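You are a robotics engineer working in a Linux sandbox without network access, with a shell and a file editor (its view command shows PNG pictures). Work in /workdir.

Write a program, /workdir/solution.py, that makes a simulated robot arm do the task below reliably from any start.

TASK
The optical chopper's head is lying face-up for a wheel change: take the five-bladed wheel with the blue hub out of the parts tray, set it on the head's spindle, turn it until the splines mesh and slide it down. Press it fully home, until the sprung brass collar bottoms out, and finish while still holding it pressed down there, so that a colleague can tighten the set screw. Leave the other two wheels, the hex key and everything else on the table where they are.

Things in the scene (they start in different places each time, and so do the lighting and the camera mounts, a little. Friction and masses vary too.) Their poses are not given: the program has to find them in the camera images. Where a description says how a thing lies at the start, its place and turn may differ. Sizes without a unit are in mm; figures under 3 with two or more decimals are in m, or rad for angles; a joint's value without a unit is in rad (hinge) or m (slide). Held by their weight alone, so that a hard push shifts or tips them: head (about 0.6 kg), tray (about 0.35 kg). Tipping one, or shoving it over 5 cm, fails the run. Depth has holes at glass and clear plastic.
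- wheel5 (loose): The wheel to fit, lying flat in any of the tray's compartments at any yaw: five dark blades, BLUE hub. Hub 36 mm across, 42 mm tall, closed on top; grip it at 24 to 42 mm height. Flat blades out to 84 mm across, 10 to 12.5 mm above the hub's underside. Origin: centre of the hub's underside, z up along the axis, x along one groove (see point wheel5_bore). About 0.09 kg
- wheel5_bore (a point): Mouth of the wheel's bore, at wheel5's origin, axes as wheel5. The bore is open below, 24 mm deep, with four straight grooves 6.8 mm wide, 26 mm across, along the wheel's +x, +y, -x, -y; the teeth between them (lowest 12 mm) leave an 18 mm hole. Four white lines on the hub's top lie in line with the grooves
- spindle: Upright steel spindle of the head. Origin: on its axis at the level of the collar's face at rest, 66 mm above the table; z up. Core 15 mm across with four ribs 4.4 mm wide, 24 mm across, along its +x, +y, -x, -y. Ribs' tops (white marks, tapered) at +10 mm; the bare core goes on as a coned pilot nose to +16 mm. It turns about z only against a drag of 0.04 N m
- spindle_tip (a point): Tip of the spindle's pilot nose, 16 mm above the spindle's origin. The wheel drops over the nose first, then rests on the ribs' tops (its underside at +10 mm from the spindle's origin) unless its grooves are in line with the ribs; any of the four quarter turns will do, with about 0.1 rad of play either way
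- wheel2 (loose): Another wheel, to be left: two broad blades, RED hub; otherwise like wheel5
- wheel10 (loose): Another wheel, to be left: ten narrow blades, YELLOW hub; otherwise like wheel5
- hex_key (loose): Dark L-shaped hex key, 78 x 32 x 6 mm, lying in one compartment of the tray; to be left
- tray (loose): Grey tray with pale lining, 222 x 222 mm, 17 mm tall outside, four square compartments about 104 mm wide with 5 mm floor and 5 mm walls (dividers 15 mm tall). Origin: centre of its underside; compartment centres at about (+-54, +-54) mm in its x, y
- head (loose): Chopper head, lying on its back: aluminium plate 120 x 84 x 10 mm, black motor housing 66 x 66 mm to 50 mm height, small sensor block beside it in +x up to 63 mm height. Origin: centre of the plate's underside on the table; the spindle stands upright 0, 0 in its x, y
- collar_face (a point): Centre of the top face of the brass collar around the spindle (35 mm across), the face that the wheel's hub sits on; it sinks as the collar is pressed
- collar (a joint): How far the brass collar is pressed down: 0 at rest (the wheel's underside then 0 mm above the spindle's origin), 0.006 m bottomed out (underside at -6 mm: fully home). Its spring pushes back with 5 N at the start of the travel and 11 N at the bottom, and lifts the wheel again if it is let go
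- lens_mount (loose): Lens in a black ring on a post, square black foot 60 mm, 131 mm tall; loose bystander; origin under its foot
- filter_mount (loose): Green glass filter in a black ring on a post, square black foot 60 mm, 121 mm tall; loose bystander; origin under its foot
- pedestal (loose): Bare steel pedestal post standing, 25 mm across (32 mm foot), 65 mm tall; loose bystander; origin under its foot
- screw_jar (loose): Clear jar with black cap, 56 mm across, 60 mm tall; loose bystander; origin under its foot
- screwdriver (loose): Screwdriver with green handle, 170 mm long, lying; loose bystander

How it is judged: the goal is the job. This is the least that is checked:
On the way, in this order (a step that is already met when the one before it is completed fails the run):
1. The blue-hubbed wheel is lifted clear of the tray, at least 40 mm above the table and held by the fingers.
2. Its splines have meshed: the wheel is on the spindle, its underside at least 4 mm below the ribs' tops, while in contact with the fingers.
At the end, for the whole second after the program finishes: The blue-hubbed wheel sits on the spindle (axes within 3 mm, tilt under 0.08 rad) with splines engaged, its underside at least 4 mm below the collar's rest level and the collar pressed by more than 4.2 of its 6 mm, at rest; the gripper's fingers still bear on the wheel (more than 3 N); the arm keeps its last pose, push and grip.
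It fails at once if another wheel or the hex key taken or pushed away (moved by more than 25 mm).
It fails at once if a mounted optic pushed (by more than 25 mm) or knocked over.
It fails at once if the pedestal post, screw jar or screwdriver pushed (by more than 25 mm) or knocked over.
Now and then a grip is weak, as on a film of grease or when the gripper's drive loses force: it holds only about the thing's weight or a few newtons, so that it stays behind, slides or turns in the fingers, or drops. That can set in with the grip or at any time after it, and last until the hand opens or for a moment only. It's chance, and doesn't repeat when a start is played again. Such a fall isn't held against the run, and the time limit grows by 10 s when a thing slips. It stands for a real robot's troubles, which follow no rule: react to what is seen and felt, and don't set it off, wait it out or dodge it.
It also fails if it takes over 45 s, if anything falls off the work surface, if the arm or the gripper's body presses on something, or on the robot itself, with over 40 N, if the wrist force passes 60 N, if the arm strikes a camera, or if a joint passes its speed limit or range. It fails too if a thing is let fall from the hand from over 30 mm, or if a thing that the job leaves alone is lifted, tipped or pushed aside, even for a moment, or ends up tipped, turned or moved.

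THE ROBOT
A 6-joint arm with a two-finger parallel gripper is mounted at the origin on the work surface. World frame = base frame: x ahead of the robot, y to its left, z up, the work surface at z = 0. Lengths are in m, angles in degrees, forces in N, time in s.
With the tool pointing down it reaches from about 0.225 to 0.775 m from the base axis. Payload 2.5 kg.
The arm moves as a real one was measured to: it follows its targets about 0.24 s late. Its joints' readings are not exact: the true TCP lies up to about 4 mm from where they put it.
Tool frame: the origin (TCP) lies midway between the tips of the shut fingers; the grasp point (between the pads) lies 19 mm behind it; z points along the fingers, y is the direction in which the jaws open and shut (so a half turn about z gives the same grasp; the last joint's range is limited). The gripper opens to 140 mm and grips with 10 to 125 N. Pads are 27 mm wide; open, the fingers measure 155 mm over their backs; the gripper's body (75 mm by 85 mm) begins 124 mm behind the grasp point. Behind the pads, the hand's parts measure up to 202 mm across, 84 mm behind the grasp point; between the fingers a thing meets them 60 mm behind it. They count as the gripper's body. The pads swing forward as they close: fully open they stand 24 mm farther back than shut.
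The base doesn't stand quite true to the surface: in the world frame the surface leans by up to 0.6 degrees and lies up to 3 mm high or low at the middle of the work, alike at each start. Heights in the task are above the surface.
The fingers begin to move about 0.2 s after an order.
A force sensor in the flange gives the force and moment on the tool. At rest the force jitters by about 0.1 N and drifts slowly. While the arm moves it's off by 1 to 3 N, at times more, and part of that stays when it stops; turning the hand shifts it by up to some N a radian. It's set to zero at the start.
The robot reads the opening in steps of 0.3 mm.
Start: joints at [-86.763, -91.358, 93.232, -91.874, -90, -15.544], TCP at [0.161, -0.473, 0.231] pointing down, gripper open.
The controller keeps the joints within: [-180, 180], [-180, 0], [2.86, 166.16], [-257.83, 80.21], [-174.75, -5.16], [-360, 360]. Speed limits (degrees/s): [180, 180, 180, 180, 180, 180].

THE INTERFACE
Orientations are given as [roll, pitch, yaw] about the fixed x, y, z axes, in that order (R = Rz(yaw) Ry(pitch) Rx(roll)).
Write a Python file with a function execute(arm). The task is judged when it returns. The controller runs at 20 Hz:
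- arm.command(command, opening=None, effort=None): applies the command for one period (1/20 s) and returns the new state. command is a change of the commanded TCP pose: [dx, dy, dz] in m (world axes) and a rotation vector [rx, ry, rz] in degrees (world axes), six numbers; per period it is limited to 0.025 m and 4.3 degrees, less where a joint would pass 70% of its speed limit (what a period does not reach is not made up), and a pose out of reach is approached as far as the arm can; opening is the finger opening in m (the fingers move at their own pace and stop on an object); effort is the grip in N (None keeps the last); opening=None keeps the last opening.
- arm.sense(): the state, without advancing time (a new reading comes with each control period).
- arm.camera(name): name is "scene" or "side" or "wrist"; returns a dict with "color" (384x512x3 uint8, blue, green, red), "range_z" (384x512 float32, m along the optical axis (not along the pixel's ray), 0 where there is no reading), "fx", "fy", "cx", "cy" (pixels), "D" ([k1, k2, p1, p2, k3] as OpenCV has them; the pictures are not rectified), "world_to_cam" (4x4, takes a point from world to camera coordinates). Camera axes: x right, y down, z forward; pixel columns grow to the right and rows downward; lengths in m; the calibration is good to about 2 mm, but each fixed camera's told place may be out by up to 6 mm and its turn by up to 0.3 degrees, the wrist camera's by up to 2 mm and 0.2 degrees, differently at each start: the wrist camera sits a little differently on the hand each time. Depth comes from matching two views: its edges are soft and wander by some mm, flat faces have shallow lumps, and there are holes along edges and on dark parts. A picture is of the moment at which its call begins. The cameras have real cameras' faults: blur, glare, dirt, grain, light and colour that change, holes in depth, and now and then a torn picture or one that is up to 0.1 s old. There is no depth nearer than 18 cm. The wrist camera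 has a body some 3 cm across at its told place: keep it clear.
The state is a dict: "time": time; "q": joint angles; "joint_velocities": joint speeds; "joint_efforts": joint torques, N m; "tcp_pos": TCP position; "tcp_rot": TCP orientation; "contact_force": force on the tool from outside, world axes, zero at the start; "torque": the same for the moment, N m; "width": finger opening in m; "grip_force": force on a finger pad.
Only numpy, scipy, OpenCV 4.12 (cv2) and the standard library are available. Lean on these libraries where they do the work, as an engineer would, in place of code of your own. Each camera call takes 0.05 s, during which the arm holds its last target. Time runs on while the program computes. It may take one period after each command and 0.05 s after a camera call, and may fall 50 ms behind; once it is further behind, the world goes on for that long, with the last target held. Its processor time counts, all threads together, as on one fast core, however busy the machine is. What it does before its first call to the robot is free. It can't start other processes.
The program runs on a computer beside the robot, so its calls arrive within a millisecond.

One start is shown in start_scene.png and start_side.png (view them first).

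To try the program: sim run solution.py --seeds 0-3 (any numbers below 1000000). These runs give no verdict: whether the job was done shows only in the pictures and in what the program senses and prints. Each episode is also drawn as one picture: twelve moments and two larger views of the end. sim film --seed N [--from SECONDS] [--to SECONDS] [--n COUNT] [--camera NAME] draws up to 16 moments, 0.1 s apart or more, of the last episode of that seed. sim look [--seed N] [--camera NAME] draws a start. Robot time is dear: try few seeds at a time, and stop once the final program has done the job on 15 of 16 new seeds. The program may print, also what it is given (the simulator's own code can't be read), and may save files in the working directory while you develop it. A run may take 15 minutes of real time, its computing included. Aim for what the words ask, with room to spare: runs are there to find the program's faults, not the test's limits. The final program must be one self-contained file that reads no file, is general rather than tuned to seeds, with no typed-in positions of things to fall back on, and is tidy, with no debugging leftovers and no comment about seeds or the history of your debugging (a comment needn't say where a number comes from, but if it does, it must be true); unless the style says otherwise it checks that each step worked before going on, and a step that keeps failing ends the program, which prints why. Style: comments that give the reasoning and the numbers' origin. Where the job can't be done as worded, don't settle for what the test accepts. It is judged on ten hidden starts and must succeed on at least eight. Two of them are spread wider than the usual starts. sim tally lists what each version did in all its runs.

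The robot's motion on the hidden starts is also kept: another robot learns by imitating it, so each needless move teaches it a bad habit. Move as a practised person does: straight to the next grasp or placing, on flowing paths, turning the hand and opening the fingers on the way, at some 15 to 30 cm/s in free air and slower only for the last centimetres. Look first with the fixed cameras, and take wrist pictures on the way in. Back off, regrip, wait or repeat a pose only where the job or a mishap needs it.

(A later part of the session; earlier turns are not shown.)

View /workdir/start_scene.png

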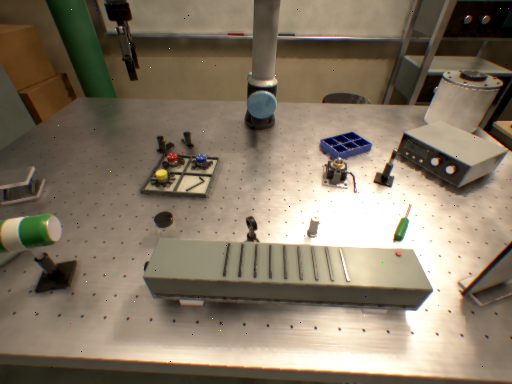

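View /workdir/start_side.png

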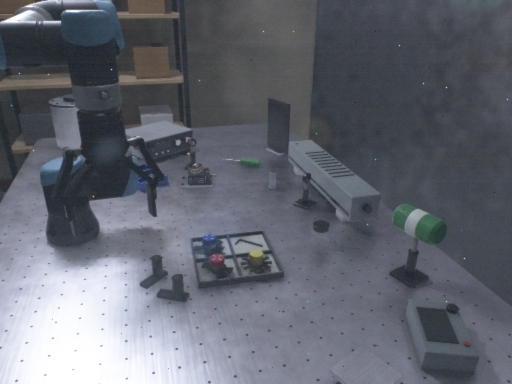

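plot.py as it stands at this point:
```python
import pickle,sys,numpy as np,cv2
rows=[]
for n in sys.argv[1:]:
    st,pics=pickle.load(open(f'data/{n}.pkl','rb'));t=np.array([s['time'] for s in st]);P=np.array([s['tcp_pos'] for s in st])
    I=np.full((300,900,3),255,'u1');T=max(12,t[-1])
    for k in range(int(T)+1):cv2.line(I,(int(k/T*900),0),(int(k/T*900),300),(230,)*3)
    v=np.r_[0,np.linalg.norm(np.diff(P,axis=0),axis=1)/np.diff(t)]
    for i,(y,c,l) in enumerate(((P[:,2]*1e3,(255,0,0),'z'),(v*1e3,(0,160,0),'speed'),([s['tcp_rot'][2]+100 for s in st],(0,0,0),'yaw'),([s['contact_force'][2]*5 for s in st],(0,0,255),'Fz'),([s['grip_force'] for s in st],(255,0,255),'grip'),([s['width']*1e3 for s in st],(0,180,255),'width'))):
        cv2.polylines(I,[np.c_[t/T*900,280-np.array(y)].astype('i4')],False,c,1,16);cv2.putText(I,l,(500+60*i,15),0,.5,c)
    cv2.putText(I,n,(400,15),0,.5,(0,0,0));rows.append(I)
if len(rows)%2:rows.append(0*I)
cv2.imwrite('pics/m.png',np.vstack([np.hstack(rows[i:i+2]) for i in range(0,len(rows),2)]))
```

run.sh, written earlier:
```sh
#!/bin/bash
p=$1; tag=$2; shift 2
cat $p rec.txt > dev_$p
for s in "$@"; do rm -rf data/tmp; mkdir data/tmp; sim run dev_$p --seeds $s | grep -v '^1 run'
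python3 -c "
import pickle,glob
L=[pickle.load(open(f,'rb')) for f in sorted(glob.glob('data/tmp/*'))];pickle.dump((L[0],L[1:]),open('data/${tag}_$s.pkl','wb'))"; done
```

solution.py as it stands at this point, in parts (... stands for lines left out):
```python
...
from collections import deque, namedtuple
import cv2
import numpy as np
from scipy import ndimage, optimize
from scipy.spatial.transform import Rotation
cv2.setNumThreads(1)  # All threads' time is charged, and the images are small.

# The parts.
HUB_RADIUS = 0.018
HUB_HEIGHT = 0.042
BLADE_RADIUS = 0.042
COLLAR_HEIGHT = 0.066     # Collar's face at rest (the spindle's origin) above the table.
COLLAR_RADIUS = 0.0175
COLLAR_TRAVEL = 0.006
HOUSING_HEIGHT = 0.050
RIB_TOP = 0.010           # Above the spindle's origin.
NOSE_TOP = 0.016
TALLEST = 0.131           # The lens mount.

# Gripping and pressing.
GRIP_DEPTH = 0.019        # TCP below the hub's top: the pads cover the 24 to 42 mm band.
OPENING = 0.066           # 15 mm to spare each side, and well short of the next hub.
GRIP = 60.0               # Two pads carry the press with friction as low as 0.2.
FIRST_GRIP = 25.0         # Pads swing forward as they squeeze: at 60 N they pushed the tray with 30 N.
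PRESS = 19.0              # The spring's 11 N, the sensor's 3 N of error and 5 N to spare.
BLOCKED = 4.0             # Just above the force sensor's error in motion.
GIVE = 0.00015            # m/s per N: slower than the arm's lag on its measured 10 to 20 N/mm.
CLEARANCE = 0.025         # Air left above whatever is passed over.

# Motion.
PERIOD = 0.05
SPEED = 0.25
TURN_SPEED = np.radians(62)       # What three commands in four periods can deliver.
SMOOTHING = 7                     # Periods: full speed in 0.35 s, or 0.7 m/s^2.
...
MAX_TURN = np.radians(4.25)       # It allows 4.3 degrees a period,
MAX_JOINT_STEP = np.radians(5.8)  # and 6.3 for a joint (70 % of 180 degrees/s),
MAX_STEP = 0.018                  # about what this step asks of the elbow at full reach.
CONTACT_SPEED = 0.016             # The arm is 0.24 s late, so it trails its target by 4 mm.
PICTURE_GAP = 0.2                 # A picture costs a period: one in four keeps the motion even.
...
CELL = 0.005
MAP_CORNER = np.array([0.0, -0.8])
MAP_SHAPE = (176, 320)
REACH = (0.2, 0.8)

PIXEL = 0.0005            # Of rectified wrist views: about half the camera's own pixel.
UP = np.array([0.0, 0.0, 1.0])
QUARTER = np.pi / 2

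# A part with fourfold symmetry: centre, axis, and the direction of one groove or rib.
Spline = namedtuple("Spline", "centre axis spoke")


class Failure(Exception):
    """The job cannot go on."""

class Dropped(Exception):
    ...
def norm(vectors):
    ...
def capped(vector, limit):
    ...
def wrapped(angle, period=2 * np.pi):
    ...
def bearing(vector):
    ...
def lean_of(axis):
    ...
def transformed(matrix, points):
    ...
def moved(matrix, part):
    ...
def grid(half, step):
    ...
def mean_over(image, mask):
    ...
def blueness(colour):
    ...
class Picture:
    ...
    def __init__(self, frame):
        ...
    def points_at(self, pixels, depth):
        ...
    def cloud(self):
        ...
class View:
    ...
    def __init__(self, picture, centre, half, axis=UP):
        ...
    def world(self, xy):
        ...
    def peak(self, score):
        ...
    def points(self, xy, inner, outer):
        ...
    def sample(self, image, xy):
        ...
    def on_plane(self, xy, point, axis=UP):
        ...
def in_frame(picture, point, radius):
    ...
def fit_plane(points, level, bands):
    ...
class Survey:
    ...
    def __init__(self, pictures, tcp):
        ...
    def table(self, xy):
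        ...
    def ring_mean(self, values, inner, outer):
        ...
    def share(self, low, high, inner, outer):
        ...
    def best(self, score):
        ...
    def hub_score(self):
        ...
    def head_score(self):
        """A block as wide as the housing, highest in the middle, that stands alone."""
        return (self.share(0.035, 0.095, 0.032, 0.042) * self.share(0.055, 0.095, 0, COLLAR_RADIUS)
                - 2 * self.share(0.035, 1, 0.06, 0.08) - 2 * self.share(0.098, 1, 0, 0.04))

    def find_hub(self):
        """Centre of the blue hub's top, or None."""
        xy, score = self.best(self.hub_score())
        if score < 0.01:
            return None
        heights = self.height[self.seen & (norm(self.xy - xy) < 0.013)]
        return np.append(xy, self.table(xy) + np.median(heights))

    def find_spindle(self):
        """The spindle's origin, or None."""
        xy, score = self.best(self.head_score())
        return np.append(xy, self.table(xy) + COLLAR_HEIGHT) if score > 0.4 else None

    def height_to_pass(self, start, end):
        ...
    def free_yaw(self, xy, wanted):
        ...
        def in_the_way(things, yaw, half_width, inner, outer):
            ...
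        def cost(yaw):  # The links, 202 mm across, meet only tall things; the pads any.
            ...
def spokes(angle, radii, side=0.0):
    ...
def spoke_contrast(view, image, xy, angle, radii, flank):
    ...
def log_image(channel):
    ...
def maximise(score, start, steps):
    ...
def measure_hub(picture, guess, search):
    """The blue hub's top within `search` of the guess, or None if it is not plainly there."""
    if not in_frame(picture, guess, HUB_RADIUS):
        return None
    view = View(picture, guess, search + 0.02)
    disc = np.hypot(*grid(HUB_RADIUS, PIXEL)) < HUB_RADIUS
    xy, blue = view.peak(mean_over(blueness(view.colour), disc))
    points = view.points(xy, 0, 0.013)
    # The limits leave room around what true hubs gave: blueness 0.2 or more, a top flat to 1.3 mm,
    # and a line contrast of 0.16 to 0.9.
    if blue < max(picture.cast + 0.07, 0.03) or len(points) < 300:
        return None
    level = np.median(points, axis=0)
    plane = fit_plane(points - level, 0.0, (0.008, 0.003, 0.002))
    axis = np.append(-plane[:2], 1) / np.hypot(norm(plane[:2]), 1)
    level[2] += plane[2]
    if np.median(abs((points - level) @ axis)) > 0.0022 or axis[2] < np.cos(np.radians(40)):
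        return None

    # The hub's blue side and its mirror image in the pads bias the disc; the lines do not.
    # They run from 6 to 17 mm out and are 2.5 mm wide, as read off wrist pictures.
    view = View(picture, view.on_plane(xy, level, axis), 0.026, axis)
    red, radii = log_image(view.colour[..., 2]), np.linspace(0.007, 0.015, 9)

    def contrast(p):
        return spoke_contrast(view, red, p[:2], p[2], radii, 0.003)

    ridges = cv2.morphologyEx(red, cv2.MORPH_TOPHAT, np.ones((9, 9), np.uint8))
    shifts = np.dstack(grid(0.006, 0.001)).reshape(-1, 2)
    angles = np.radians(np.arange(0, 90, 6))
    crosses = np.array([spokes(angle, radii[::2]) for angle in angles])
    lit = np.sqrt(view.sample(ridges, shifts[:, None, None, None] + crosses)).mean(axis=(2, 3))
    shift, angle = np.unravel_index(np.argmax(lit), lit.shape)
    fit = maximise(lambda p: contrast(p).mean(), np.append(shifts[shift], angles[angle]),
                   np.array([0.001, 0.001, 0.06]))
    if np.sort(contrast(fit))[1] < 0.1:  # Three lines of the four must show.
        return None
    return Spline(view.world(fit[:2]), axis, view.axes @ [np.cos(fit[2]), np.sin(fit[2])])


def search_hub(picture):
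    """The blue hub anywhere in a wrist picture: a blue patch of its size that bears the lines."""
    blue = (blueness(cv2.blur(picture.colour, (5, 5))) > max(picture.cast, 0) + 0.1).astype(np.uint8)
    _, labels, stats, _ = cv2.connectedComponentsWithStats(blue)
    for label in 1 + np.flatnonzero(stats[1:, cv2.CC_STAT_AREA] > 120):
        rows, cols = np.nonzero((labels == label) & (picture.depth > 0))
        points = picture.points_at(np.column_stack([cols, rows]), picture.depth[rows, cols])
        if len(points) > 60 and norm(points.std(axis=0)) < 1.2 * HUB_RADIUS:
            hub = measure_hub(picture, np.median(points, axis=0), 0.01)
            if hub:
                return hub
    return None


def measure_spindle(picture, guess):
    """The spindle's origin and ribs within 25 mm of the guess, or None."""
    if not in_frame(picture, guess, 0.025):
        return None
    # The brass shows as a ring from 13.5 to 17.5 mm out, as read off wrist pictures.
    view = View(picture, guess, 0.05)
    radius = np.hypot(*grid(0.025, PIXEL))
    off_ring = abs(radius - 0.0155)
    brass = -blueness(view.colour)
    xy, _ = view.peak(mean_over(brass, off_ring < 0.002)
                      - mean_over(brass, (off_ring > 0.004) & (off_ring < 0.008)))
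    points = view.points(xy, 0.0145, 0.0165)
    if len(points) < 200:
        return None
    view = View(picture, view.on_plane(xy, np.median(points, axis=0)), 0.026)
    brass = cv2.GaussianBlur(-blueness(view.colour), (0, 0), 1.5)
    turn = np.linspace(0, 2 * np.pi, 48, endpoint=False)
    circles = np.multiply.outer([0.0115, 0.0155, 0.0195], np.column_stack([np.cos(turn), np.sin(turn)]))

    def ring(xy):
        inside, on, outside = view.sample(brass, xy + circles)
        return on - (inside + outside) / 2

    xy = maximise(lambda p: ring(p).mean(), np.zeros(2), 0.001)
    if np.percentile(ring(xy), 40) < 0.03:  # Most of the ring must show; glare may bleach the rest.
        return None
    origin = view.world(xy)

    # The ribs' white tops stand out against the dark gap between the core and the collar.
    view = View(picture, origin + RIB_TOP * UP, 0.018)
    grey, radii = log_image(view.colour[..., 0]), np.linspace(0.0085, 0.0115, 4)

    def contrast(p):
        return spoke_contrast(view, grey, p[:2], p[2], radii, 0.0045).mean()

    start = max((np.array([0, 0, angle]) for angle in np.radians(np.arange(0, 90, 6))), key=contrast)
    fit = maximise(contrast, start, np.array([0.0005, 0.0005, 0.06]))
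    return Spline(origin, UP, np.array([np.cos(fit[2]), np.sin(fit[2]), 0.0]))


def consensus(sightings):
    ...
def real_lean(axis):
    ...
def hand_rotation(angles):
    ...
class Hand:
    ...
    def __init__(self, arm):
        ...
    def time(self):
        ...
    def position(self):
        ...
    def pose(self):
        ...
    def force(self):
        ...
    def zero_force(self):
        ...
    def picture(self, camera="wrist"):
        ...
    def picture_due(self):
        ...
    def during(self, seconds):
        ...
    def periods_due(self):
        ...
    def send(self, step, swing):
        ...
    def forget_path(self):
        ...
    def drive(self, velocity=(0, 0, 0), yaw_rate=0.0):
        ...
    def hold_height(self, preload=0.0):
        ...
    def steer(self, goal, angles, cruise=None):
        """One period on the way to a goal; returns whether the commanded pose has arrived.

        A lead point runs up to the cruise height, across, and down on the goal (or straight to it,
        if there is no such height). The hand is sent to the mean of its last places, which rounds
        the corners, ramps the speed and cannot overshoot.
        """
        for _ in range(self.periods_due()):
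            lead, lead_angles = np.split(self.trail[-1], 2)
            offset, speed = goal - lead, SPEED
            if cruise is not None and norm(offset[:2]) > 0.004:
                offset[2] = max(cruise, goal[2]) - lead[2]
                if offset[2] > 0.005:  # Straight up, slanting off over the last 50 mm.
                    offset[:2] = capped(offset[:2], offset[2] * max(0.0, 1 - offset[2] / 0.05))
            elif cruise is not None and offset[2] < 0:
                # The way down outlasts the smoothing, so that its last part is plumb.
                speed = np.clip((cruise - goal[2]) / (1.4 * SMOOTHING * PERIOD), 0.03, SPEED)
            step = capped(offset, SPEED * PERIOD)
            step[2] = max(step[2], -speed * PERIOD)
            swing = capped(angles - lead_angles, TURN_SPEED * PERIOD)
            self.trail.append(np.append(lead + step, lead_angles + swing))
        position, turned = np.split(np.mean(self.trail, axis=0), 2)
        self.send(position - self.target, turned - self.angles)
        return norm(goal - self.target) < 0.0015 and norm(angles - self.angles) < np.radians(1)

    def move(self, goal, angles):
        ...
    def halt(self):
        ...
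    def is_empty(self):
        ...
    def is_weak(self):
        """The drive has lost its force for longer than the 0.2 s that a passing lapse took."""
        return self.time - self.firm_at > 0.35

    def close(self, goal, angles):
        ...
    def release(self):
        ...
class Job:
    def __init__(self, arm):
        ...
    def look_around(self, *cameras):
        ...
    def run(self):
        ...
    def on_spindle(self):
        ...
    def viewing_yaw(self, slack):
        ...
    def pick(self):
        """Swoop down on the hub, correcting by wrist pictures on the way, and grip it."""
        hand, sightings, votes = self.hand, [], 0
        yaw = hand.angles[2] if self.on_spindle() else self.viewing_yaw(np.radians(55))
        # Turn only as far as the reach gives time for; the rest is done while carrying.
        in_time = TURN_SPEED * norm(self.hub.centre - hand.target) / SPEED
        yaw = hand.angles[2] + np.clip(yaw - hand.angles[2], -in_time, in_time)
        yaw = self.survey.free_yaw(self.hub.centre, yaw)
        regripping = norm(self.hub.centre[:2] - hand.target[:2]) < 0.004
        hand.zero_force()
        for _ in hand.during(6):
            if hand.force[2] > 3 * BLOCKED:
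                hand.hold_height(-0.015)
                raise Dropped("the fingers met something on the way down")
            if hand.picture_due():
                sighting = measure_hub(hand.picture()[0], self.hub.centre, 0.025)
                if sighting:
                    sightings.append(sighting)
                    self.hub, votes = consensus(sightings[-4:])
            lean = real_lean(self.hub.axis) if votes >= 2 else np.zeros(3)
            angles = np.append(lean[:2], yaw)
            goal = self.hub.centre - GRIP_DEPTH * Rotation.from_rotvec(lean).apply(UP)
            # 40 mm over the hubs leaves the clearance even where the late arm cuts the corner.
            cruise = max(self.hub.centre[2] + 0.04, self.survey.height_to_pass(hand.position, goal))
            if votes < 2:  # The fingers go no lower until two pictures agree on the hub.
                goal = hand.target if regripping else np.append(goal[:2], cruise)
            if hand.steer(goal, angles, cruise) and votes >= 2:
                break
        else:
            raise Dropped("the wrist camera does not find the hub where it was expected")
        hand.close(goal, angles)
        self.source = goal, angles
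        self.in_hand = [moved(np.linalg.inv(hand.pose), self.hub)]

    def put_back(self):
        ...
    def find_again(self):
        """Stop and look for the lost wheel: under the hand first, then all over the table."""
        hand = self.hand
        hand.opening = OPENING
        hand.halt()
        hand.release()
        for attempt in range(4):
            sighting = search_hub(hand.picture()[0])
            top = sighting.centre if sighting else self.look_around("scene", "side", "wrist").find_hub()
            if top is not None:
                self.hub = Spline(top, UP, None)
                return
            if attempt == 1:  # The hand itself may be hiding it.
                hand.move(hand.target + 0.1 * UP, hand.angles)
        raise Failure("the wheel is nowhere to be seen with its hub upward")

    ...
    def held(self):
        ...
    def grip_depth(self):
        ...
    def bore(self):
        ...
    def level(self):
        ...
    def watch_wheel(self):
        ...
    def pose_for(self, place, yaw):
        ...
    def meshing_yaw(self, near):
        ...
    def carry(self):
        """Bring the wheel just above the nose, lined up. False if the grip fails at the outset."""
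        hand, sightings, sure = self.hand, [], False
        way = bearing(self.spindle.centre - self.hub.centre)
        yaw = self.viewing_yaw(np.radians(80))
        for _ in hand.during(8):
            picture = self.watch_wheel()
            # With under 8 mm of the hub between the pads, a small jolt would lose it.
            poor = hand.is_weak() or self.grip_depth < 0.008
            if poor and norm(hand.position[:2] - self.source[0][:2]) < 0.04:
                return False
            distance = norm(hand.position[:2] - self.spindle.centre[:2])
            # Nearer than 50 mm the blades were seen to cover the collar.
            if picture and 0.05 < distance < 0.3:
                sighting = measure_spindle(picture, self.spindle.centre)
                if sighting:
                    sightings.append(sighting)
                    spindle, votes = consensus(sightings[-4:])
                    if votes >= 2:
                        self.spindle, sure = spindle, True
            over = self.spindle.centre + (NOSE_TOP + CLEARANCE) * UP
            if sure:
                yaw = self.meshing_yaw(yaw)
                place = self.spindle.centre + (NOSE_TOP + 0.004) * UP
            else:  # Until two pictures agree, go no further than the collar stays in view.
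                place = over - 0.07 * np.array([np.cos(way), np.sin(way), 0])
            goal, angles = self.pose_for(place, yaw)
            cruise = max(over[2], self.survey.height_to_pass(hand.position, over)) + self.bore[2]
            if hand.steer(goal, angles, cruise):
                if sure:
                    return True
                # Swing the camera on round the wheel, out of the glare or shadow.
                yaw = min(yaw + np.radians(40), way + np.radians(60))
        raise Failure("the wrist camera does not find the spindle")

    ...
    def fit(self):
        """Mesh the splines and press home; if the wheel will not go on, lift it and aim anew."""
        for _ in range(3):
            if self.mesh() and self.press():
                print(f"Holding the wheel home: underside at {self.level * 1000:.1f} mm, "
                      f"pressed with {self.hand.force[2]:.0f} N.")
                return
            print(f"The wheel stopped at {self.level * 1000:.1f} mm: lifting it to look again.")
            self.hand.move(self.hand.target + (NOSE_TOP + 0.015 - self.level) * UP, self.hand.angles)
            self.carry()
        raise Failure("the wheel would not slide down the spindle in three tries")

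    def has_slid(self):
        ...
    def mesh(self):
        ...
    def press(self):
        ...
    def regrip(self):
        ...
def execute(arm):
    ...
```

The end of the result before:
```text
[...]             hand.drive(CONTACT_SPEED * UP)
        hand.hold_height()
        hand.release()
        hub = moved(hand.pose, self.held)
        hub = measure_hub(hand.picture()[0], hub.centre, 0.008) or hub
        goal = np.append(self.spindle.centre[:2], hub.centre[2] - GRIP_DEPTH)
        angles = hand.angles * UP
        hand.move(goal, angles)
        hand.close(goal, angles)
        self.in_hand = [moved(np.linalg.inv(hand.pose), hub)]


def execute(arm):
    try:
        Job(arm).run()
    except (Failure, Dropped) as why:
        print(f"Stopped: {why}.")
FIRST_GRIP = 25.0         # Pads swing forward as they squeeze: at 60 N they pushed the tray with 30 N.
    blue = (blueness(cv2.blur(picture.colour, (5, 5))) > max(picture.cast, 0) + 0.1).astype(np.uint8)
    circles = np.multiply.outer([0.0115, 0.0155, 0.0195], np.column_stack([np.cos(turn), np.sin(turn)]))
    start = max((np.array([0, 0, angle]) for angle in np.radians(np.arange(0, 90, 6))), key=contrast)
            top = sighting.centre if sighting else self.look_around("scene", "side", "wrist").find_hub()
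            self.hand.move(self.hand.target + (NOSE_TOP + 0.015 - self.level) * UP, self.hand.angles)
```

```bash
cd /workdir; cat > t2.py <<'E'
from solution import *
import pickle
np.set_printoptions(precision=2,suppress=True,linewidth=200)
def peaks(S,M):
    M=ndimage.gaussian_filter(M,1)*S.reachable
    return np.sort(M[(M==ndimage.maximum_filter(M,11))])[::-1][:2]
I=[]
for s in range(10):
    d=pickle.load(open(f'data/start_{s}.pkl','rb'))
    S=Survey([Picture(d[n]) for n in('scene','side')],d['s']['tcp_pos']);sh=S.share
    A=sh(.035,.095,.032,.042);B=sh(.055,.095,0,.0175);B2=sh(.063,.095,0,.013);P=sh(.005,.095,.042,.055);N=sh(.035,1,.06,.08);T=sh(.098,1,0,.04)
    print(s,peaks(S,S.head_score()),peaks(S,A*B2-N-2*T),peaks(S,A*B*P-N-2*T),peaks(S,A*B2*P-N-2*T))
    im=cv2.cvtColor((S.height*1500+40).clip(0,255).astype('u1'),cv2.COLOR_GRAY2BGR);ij=((S.tall-MAP_CORNER)/CELL).astype(int);im[tuple(ij.T)]=(0,0,255)
    I.append(im[50:,80:280])
cv2.imwrite('pics/m.png',cv2.resize(np.vstack([np.hstack(I[i:i+3]) for i in (0,3,6)]),None,fx=3,fy=3,interpolation=0))
E
python3 t2.py
```

View /workdir/pics/m.png

```text
0 [0.73 0.27] [0.66 0.06] [0.66 0.05] [0.57 0.01]
1 [0.67 0.23] [0.63 0.02] [0.58 0.06] [0.54 0.  ]
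2 [0.64 0.04] [0.61 0.  ] [0.52 0.01] [0.5 0. ]
3 [0.63 0.26] [0.58 0.05] [0.56 0.04] [0.5 0. ]
4 [0.73 0.32] [0.7  0.01] [0.64 0.06] [0.61 0.  ]
5 [0.75 0.29] [0.7  0.01] [0.65 0.04] [0.6 0. ]
6 [0.74 0.04] [0.63 0.  ] [0.63 0.01] [0.53 0.  ]
7 [0.79 0.34] [0.78 0.02] [0.71 0.07] [0.68 0.  ]
8 [0.78 0.28] [0.74 0.09] [0.69 0.07] [0.65 0.01]
9 [0.7  0.04] [0.72 0.01] [0.63 0.01] [0.64 0.  ]
```

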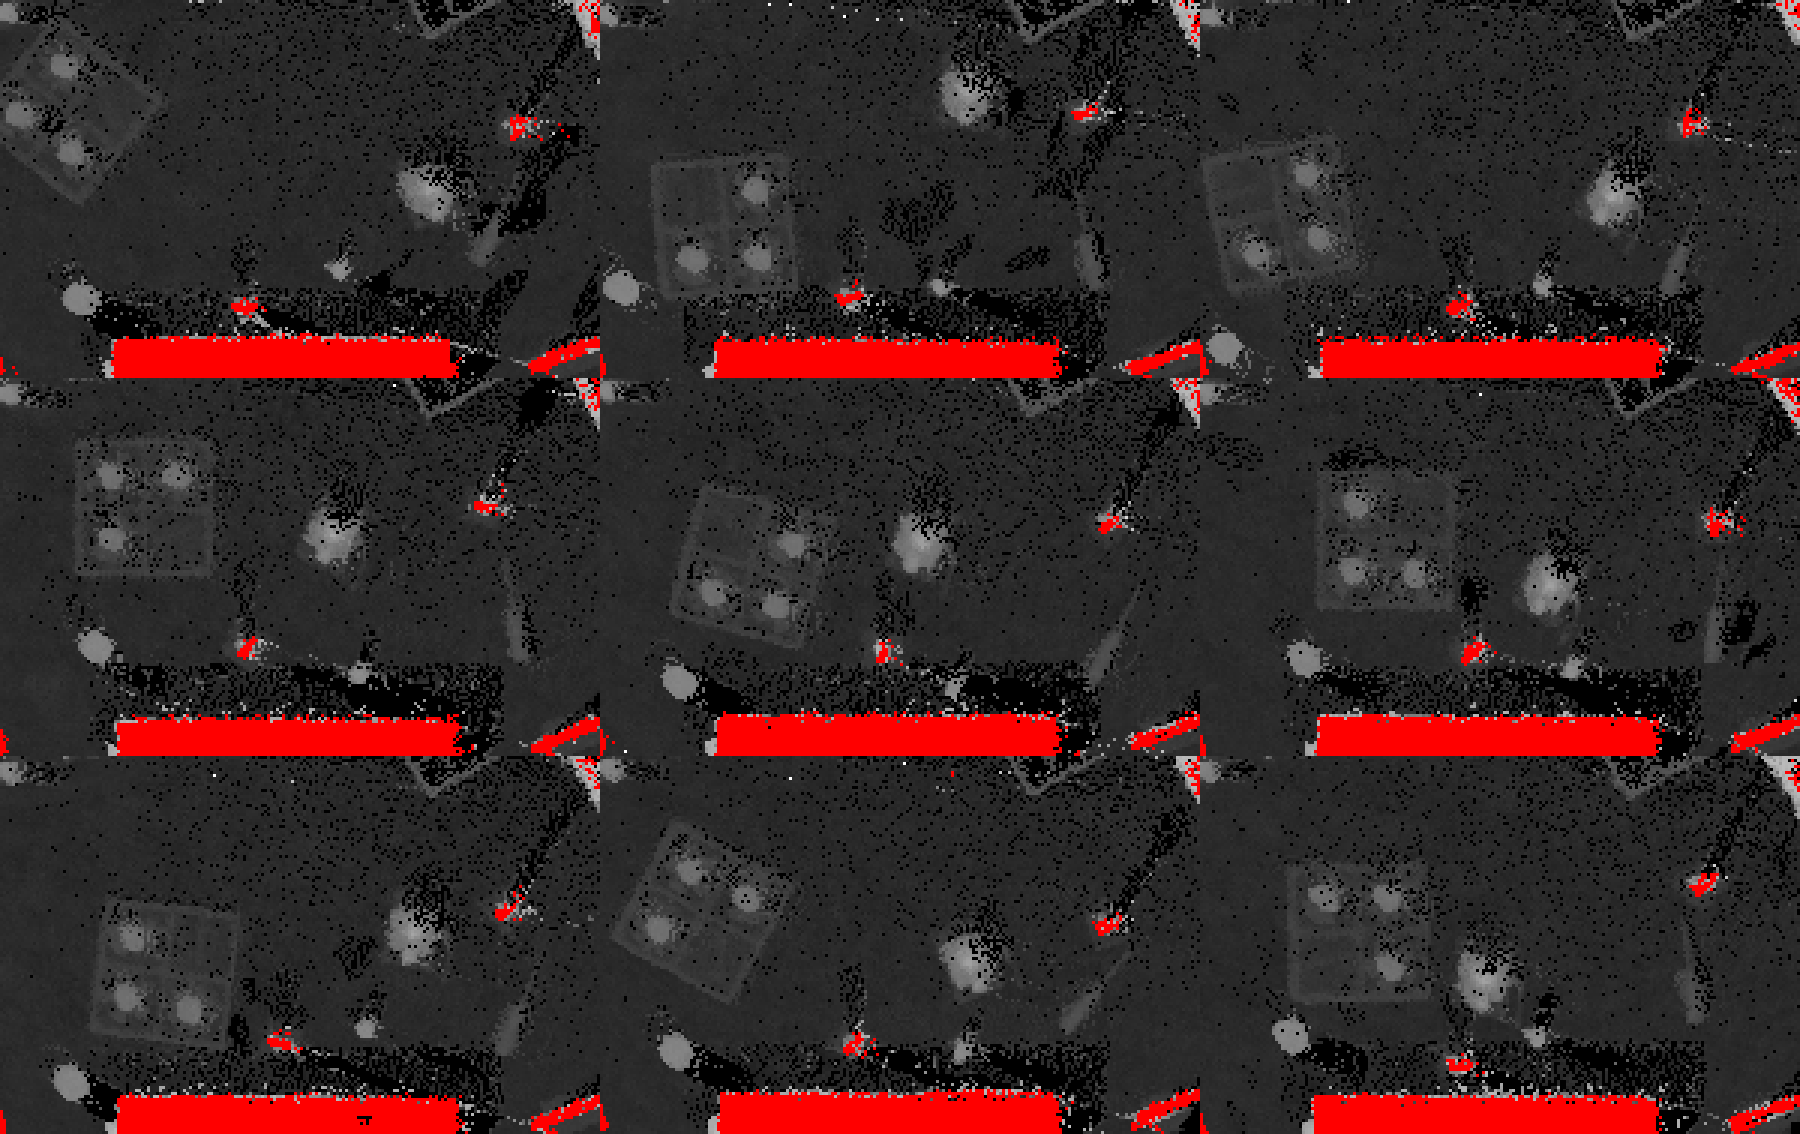

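```bash
cd /workdir; python3 - <<'E'
s=open('solution.py').read()
def R(a,b):
    global s
    assert s.count(a)==1,a
    s=s.replace(a,b)
R('''highest in the middle, that stands alone."""''','''its middle above the jar's 60 mm, standing alone."""''')
R("self.share(0.055, 0.095, 0, COLLAR_RADIUS)\n                - 2 * self.share(0.035","self.share(0.063, 0.095, 0, 0.013)\n                - self.share(0.035")
R("COLLAR_RADIUS = 0.0175\n","");R("HOUSING_HEIGHT = 0.050\n","")
R("        return np.append(xy, self.table(xy) + COLLAR_HEIGHT) if score > 0.4 else None","""        if score < 0.2:  # Measured: about 0.6 for the head, under 0.1 for anything else.
            return None
        return np.append(xy, self.table(xy) + COLLAR_HEIGHT)""")
R("        if score < 0.01:\n","        if score < 0.025:  # Measured: over 0.1 for the hub, under 0.02 for anything else.\n")
R("    if np.percentile(ring(xy), 40) < 0.03:  # Most of the ring must show; glare may bleach the rest.\n","    if np.percentile(ring(xy), 25) < 0.03:  # Three quarters of the ring must show.\n")
R("speed = np.clip((cruise - goal[2]) / (1.4 * SMOOTHING * PERIOD), 0.03, SPEED)","drop = max(cruise, lead[2]) - goal[2]\n                speed = np.clip(drop / (1.4 * SMOOTHING * PERIOD), 0.03, SPEED)")
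R('''                # Swing the camera on round the wheel, out of the glare or shadow.
''','''                # No collar in sight: check the head's place, and swing the camera out of any glare.
                origin = self.look_around("scene", "side", "wrist").find_spindle()
                if origin is not None:
                    self.spindle = Spline(origin, UP, None)
''')
R("# Pads swing forward as they squeeze: at 60 N they pushed the tray with 30 N.","# The pads swing forward as they squeeze, and so push on the tray.")
R("    blue = (blueness(cv2.blur(picture.colour, (5, 5))) > max(picture.cast, 0) + 0.1).astype(np.uint8)","    blue = blueness(cv2.blur(picture.colour, (5, 5))) > max(picture.cast, 0) + 0.1")
R("WithStats(blue)","WithStats(blue.astype(np.uint8))")
R("np.column_stack([np.cos(turn), np.sin(turn)]))","np.c_[np.cos(turn), np.sin(turn)])")
R("for angle in np.radians(np.arange(0, 90, 6))), key","for angle in TRIAL_ANGLES), key")
R("    angles = np.radians(np.arange(0, 90, 6))\n","");R("for angle in angles])","for angle in TRIAL_ANGLES])");R("angles[angle]","TRIAL_ANGLES[angle]")
R("QUARTER = np.pi / 2\n","QUARTER = np.pi / 2\nTRIAL_ANGLES = np.radians(np.arange(0, 90, 6))  # Closer together than a line or rib is wide.\n")
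R('''            top = sighting.centre if sighting else self.look_around("scene", "side", "wrist").find_hub()
''','''            top = (sighting.centre if sighting
                   else self.look_around("scene", "side", "wrist").find_hub())
''')
R('''            self.hand.move(self.hand.target + (NOSE_TOP + 0.015 - self.level) * UP, self.hand.angles)
''','''            lift = NOSE_TOP + 0.015 - self.level
            self.hand.move(self.hand.target + lift * UP, self.hand.angles)
''')
R('''        yaw = hand.angles[2] if self.on_spindle()''','''        # With the camera 55 degrees off the way it looks almost straight down on the spindle.
        yaw = hand.angles[2] if self.on_spindle()''')
R("self.viewing_yaw(np.radians(80))\n","self.viewing_yaw(np.radians(80))  # The camera must at least not trail the wheel.\n")
R('''        """The drive has lost its force for longer than the 0.2 s that a passing lapse took."""''','''        """The drive has lost its force, and for longer than a passing lapse (about 0.2 s)."""''')
R("    lit = np.sqrt(","    # The root keeps one bright glint from outweighing four dim lines.\n    lit = np.sqrt(")
open('solution.py','w').write(s)
E
awk 'length>100' solution.py
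cat solution.py > inj3.py; cat >> inj3.py <<'E'

_i=Job.__init__
def _n(self,arm):
    _i(self,arm);self.survey.tall=np.vstack([self.survey.tall,(self.hub.centre+self.spindle.centre)[:2]/2]);self.spindle.centre[0]+=.06
Job.__init__=_n
E
./run.sh inj3.py f 7
(cat solution.py; sed -n '/^_w=Hand/,$p' inj2.py | sed 's/-.078/-.04/') > inj4.py; ./run.sh inj4.py f 1; python3 plot.py f_7 f_1; sim tally | tail -3
```

View /workdir/pics/m.png

```text
seed 7: ran (12.07 s, 0.17 s of it while the program computed)
  peaks (forces smoothed over 0.04 s; joint_speed as a share of its limit): {'wrist_N': 18.62, 'joint_speed': 0.35}
  printed:
    Holding the wheel home: underside at -6.4 mm, pressed with 17 N.
seed 7 drawn, picture: /workdir/pics/film_37_7.png
seed 1: ran (15.22 s, 0.07 s of it while the program computed)
  peaks (forces smoothed over 0.04 s; joint_speed as a share of its limit): {'wrist_N': 22.39, 'joint_speed': 0.49}
  printed:
    pick 0.05 [ 0.5675 -0.1375  0.0452]
     got [ 0.5637 -0.1393  0.046 ] [0.01 0.   1.  ]
    The grip is poor: setting the wheel back to grip it anew.
    Looking for the wheel again: test.
    pick 6.92 [ 0.544  -0.1348  0.0493]
     got [ 0.5438 -0.134   0.0495] [0.37 0.06 0.93]
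    Holding the wheel home: underside at -6.2 mm, pressed with 20 N.
seed 1 drawn, picture: /workdir/pics/film_38_1.png
version 20, dev_inj3.py: 1 runs, on seeds 7; peak wrist force 19 N, highest fall 0 mm, largest shift of a thing to be left alone 0 mm
version 21, dev_inj4.py: 1 runs, on seeds 1; peak wrist force 22 N, highest fall 0 mm, largest shift of a thing to be left alone 0 mm
The program as it stands hasn't run.
```

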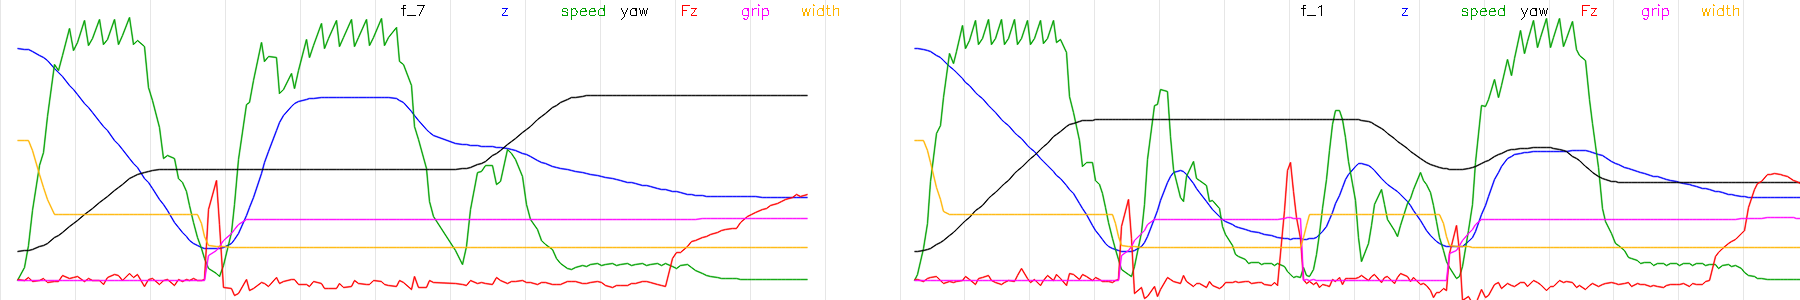

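```bash
cd /workdir; sim run solution.py --seeds 100-107 | grep -v -e printed: ; sim tally | tail -2
```

```text
seed 100: ran (9.99 s, 0.09 s of it while the program computed)
  peaks (forces smoothed over 0.04 s; joint_speed as a share of its limit): {'wrist_N': 17.71, 'joint_speed': 0.2}
    Holding the wheel home: underside at -5.8 mm, pressed with 17 N.
seed 101: ran (10.22 s, 0.12 s of it while the program computed)
  peaks (forces smoothed over 0.04 s; joint_speed as a share of its limit): {'wrist_N': 17.22, 'joint_speed': 0.28}
    Holding the wheel home: underside at -5.9 mm, pressed with 17 N.
seed 102: ran (10.28 s, 0.08 s of it while the program computed)
  peaks (forces smoothed over 0.04 s; joint_speed as a share of its limit): {'wrist_N': 17.54, 'joint_speed': 0.32}
    Holding the wheel home: underside at -5.7 mm, pressed with 18 N.
seed 103: ran (9.14 s, 0.09 s of it while the program computed)
  peaks (forces smoothed over 0.04 s; joint_speed as a share of its limit): {'wrist_N': 20.23, 'joint_speed': 0.4}
    Holding the wheel home: underside at -5.7 mm, pressed with 20 N.
seed 104: ran (9.77 s, 0.07 s of it while the program computed)
  peaks (forces smoothed over 0.04 s; joint_speed as a share of its limit): {'wrist_N': 18.96, 'joint_speed': 0.23}
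    Holding the wheel home: underside at -5.6 mm, pressed with 20 N.
seed 105: ran (10.4 s, 0.05 s of it while the program computed)
  peaks (forces smoothed over 0.04 s; joint_speed as a share of its limit): {'wrist_N': 18.56, 'joint_speed': 0.24}
    Holding the wheel home: underside at -5.7 mm, pressed with 18 N.
seed 106: ran (10.45 s, 0.1 s of it while the program computed)
  peaks (forces smoothed over 0.04 s; joint_speed as a share of its limit): {'wrist_N': 18.03, 'joint_speed': 0.22}
    Holding the wheel home: underside at -6.0 mm, pressed with 18 N.
seed 107: ran (10.16 s, 0.11 s of it while the program computed)
  peaks (forces smoothed over 0.04 s; joint_speed as a share of its limit): {'wrist_N': 17.89, 'joint_speed': 0.39}
    Holding the wheel home: underside at -6.3 mm, pressed with 18 N.
seed 100 drawn, picture: /workdir/pics/film_46_100.png
seed 101 drawn, picture: /workdir/pics/film_46_101.png
seed 102 drawn, picture: /workdir/pics/film_46_102.png
seed 103 drawn, picture: /workdir/pics/film_46_103.png
seed 104 drawn, picture: /workdir/pics/film_46_104.png
seed 105 drawn, picture: /workdir/pics/film_46_105.png
seed 106 drawn, picture: /workdir/pics/film_46_106.png
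seed 107 drawn, picture: /workdir/pics/film_46_107.png
8 run
version 21, dev_inj4.py: 1 runs, on seeds 1; peak wrist force 22 N, highest fall 0 mm, largest shift of a thing to be left alone 0 mm
version 22, solution.py as it stands: 8 runs, on seeds 100-107; peak wrist force 20 N, highest fall 0 mm, largest shift of a thing to be left alone 0 mm
```

```bash
cd /workdir; sim run solution.py --seeds 108-115 | grep -v -e printed: -e drawn ; sim tally | tail -1; python3 -c "
import cv2,glob,numpy as np
I=[cv2.resize(cv2.imread(glob.glob('pics/film_*_%d.png'%s)[0])[675:],(640,240),interpolation=3) for s in range(100,116)]
I+=[0*I[0]]*2
cv2.imwrite('pics/m.png',np.vstack([np.hstack(I[i:i+3]) for i in range(0,18,3)]))"
```

View /workdir/pics/m.png

```text
seed 108: ran (9.97 s, 0.12 s of it while the program computed)
  peaks (forces smoothed over 0.04 s; joint_speed as a share of its limit): {'wrist_N': 22.73, 'joint_speed': 0.21}
    Holding the wheel home: underside at -6.0 mm, pressed with 20 N.
seed 109: ran (9.49 s, 0.09 s of it while the program computed)
  peaks (forces smoothed over 0.04 s; joint_speed as a share of its limit): {'wrist_N': 17.02, 'joint_speed': 0.39}
    Holding the wheel home: underside at -5.7 mm, pressed with 17 N.
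seed 110: ran (13.87 s, 0.07 s of it while the program computed)
  peaks (forces smoothed over 0.04 s; joint_speed as a share of its limit): {'wrist_N': 18.13, 'joint_speed': 0.33}
    Looking for the wheel again: it slipped out of the fingers.
    Holding the wheel home: underside at -5.9 mm, pressed with 18 N.
seed 111: ran (10.16 s, 0.11 s of it while the program computed)
  peaks (forces smoothed over 0.04 s; joint_speed as a share of its limit): {'wrist_N': 18.34, 'joint_speed': 0.23}
    Holding the wheel home: underside at -6.1 mm, pressed with 18 N.
seed 112: ran (9.72 s, 0.12 s of it while the program computed)
  peaks (forces smoothed over 0.04 s; joint_speed as a share of its limit): {'wrist_N': 20.39, 'joint_speed': 0.49}
    Holding the wheel home: underside at -6.4 mm, pressed with 21 N.
seed 113: ran (13.22 s, 0.17 s of it while the program computed)
  peaks (forces smoothed over 0.04 s; joint_speed as a share of its limit): {'wrist_N': 18.98, 'joint_speed': 0.21}
    Looking for the wheel again: it slipped out of the fingers.
    Holding the wheel home: underside at -5.7 mm, pressed with 17 N.
seed 114: ran (10.4 s, 0.1 s of it while the program computed)
  peaks (forces smoothed over 0.04 s; joint_speed as a share of its limit): {'wrist_N': 18.11, 'joint_speed': 0.38}
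    Holding the wheel home: underside at -5.6 mm, pressed with 17 N.
seed 115: ran (10.38 s, 0.08 s of it while the program computed)
  peaks (forces smoothed over 0.04 s; joint_speed as a share of its limit): {'wrist_N': 18.91, 'joint_speed': 0.45}
    Holding the wheel home: underside at -6.4 mm, pressed with 18 N.
8 run
version 22, solution.py as it stands: 16 runs, on seeds 100-115; peak wrist force 23 N, highest fall 6 mm, largest shift of a thing to be left alone 1 mm
```

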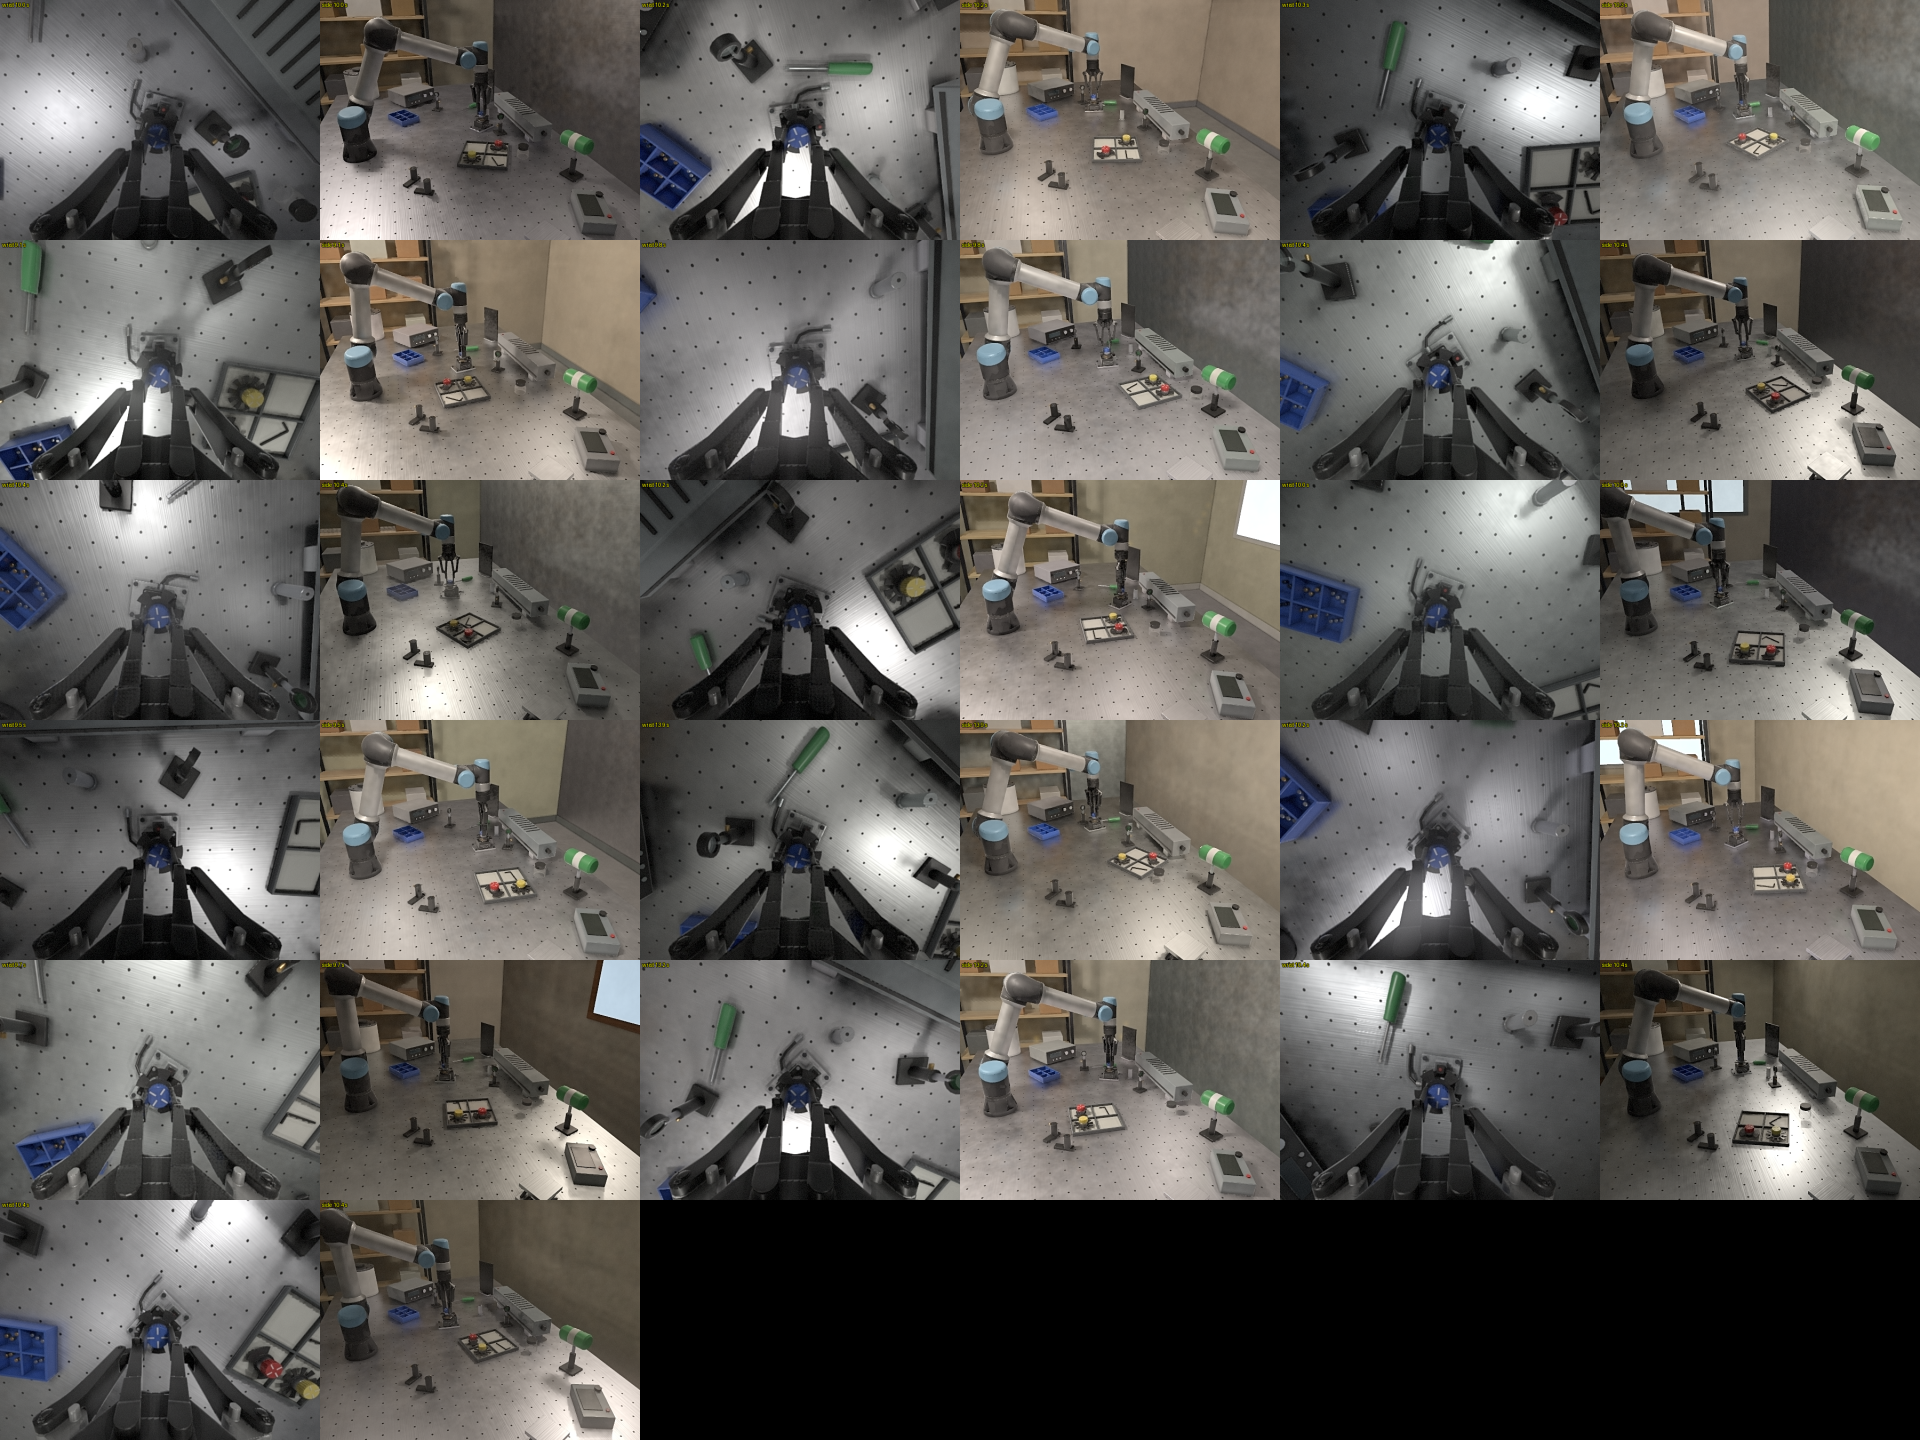

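```bash
cd /workdir; a=$(sim film --seed 110 --from 3 --to 8 --n 12 --camera wrist | grep -o '/workdir.*png'); cp $a pics/s1.png; b=$(sim film --seed 113 --from 2.4 --to 7.4 --n 12 --camera wrist | grep -o '/workdir.*png'); cp $b pics/s2.png; grep -n -i -E 'seed|pickle|open\(|debug' solution.py; sed -n 1,62p solution.py; mkdir -p dev; mv dev_* inj* probe*.py coarse.py hm.py lag.py log.py marg.py plot.py sheet.py stress.py t1.py t2.py z.py rec.txt run.sh dev/; rm -rf data __pycache__; ls
```

View /workdir/pics/s1.png

View /workdir/pics/s2.png

```text
"""Fit the blue-hubbed chopper wheel on the head's spindle and hold it pressed home.

The fixed cameras find the wheel and the head to about a centimetre. Wrist pictures taken on
the way in give the hub's centre and grooves and the spindle's centre and ribs. The same camera
measures the held wheel and the spindle, so its mounting error and the arm's own error largely
cancel. The wheel is turned into mesh as it arrives, and the force sensor guards the way down.

Units are m, s, N and rad. Sizes are from the task's description unless a comment says otherwise.
"""
from collections import deque, namedtuple

import cv2
import numpy as np
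from scipy import ndimage, optimize
from scipy.spatial.transform import Rotation

cv2.setNumThreads(1)  # All threads' time is charged, and the images are small.

# The parts.
HUB_RADIUS = 0.018
HUB_HEIGHT = 0.042
BLADE_RADIUS = 0.042
COLLAR_HEIGHT = 0.066     # Collar's face at rest (the spindle's origin) above the table.
COLLAR_TRAVEL = 0.006
RIB_TOP = 0.010           # Above the spindle's origin.
NOSE_TOP = 0.016
TALLEST = 0.131           # The lens mount.

# Gripping and pressing.
GRIP_DEPTH = 0.019        # TCP below the hub's top: the pads cover the 24 to 42 mm band.
OPENING = 0.066           # 15 mm to spare each side, and well short of the next hub.
GRIP = 60.0               # Two pads carry the press with friction as low as 0.2.
FIRST_GRIP = 25.0         # The pads swing forward as they squeeze, and so push on the tray.
PRESS = 19.0              # The spring's 11 N, the sensor's 3 N of error and 5 N to spare.
BLOCKED = 4.0             # Just above the force sensor's error in motion.
GIVE = 0.00015            # m/s per N: slower than the arm's lag on its measured 10 to 20 N/mm.
CLEARANCE = 0.025         # Air left above whatever is passed over.

# Motion.
PERIOD = 0.05
SPEED = 0.25
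TURN_SPEED = np.radians(62)       # What three commands in four periods can deliver.
SMOOTHING = 7                     # Periods: full speed in 0.35 s, or 0.7 m/s^2.
# The commanded pose is kept by summing the steps, so the controller must never cut one short.
MAX_TURN = np.radians(4.25)       # It allows 4.3 degrees a period,
MAX_JOINT_STEP = np.radians(5.8)  # and 6.3 for a joint (70 % of 180 degrees/s),
MAX_STEP = 0.018                  # about what this step asks of the elbow at full reach.
CONTACT_SPEED = 0.016             # The arm is 0.24 s late, so it trails its target by 4 mm.
PICTURE_GAP = 0.2                 # A picture costs a period: one in four keeps the motion even.

# The height map spans the arm's reach in front of its base.
CELL = 0.005
MAP_CORNER = np.array([0.0, -0.8])
MAP_SHAPE = (176, 320)
REACH = (0.2, 0.8)

PIXEL = 0.0005            # Of rectified wrist views: about half the camera's own pixel.
UP = np.array([0.0, 0.0, 1.0])
QUARTER = np.pi / 2
TRIAL_ANGLES = np.radians(np.arange(0, 90, 6))  # Closer together than a line or rib is wide.

# A part with fourfold symmetry: centre, axis, and the direction of one groove or rib.
dev
pics
solution.py
start_scene.png
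start_side.png
```

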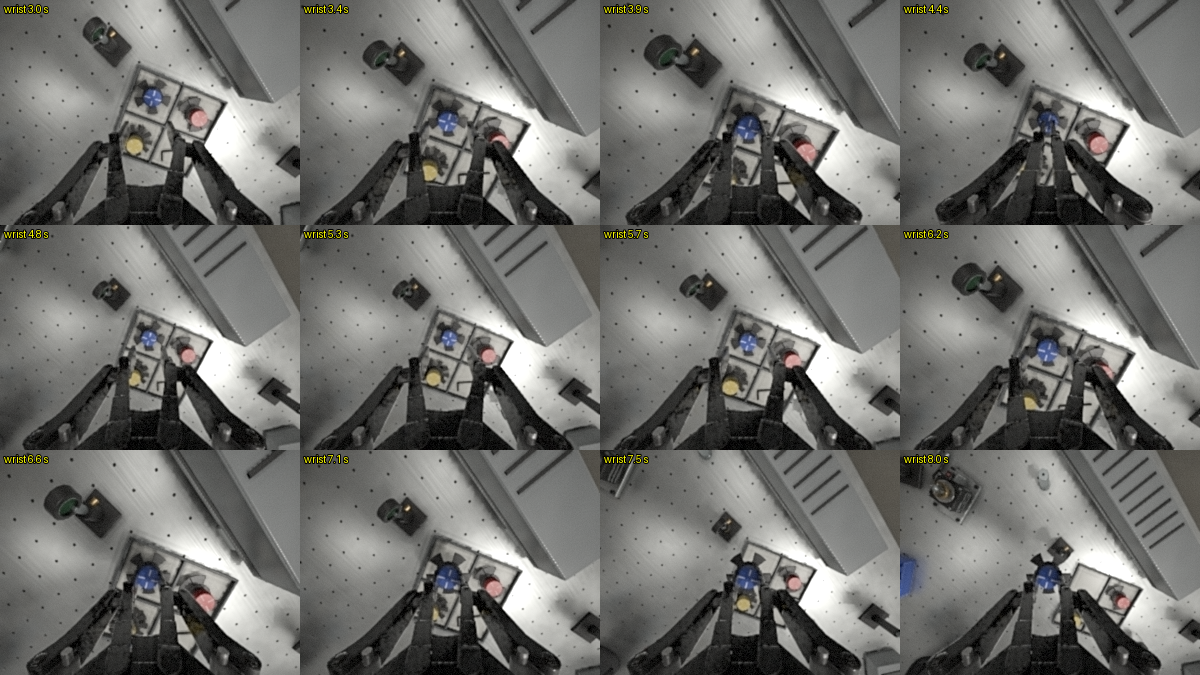

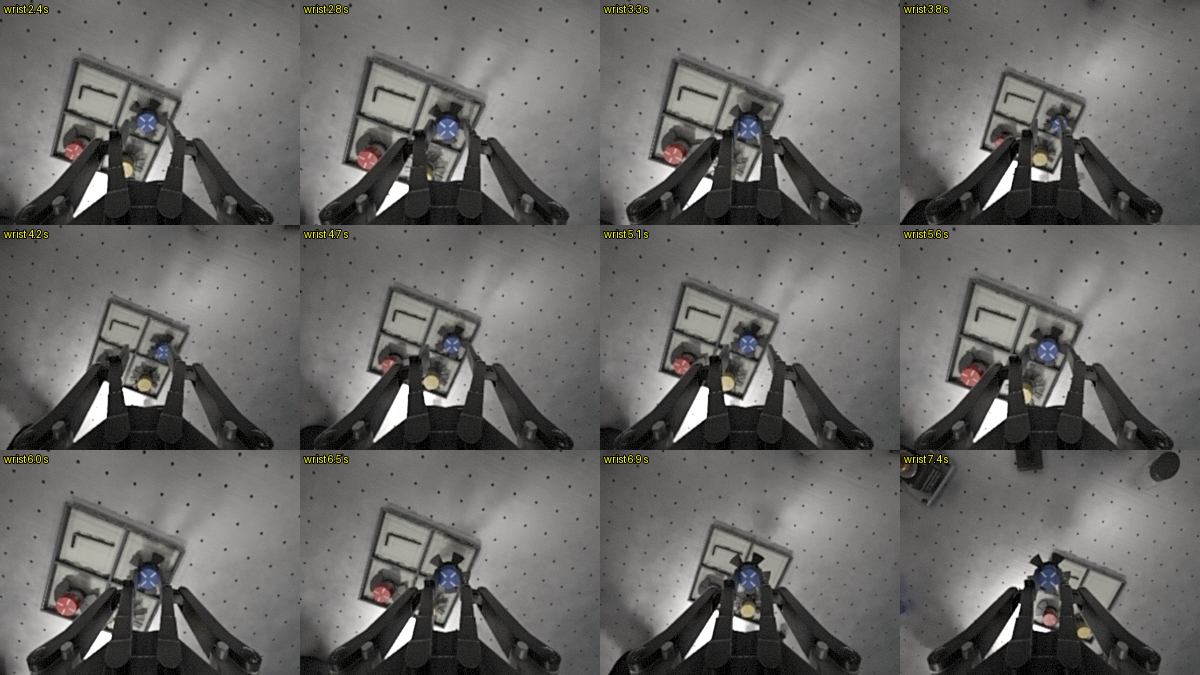

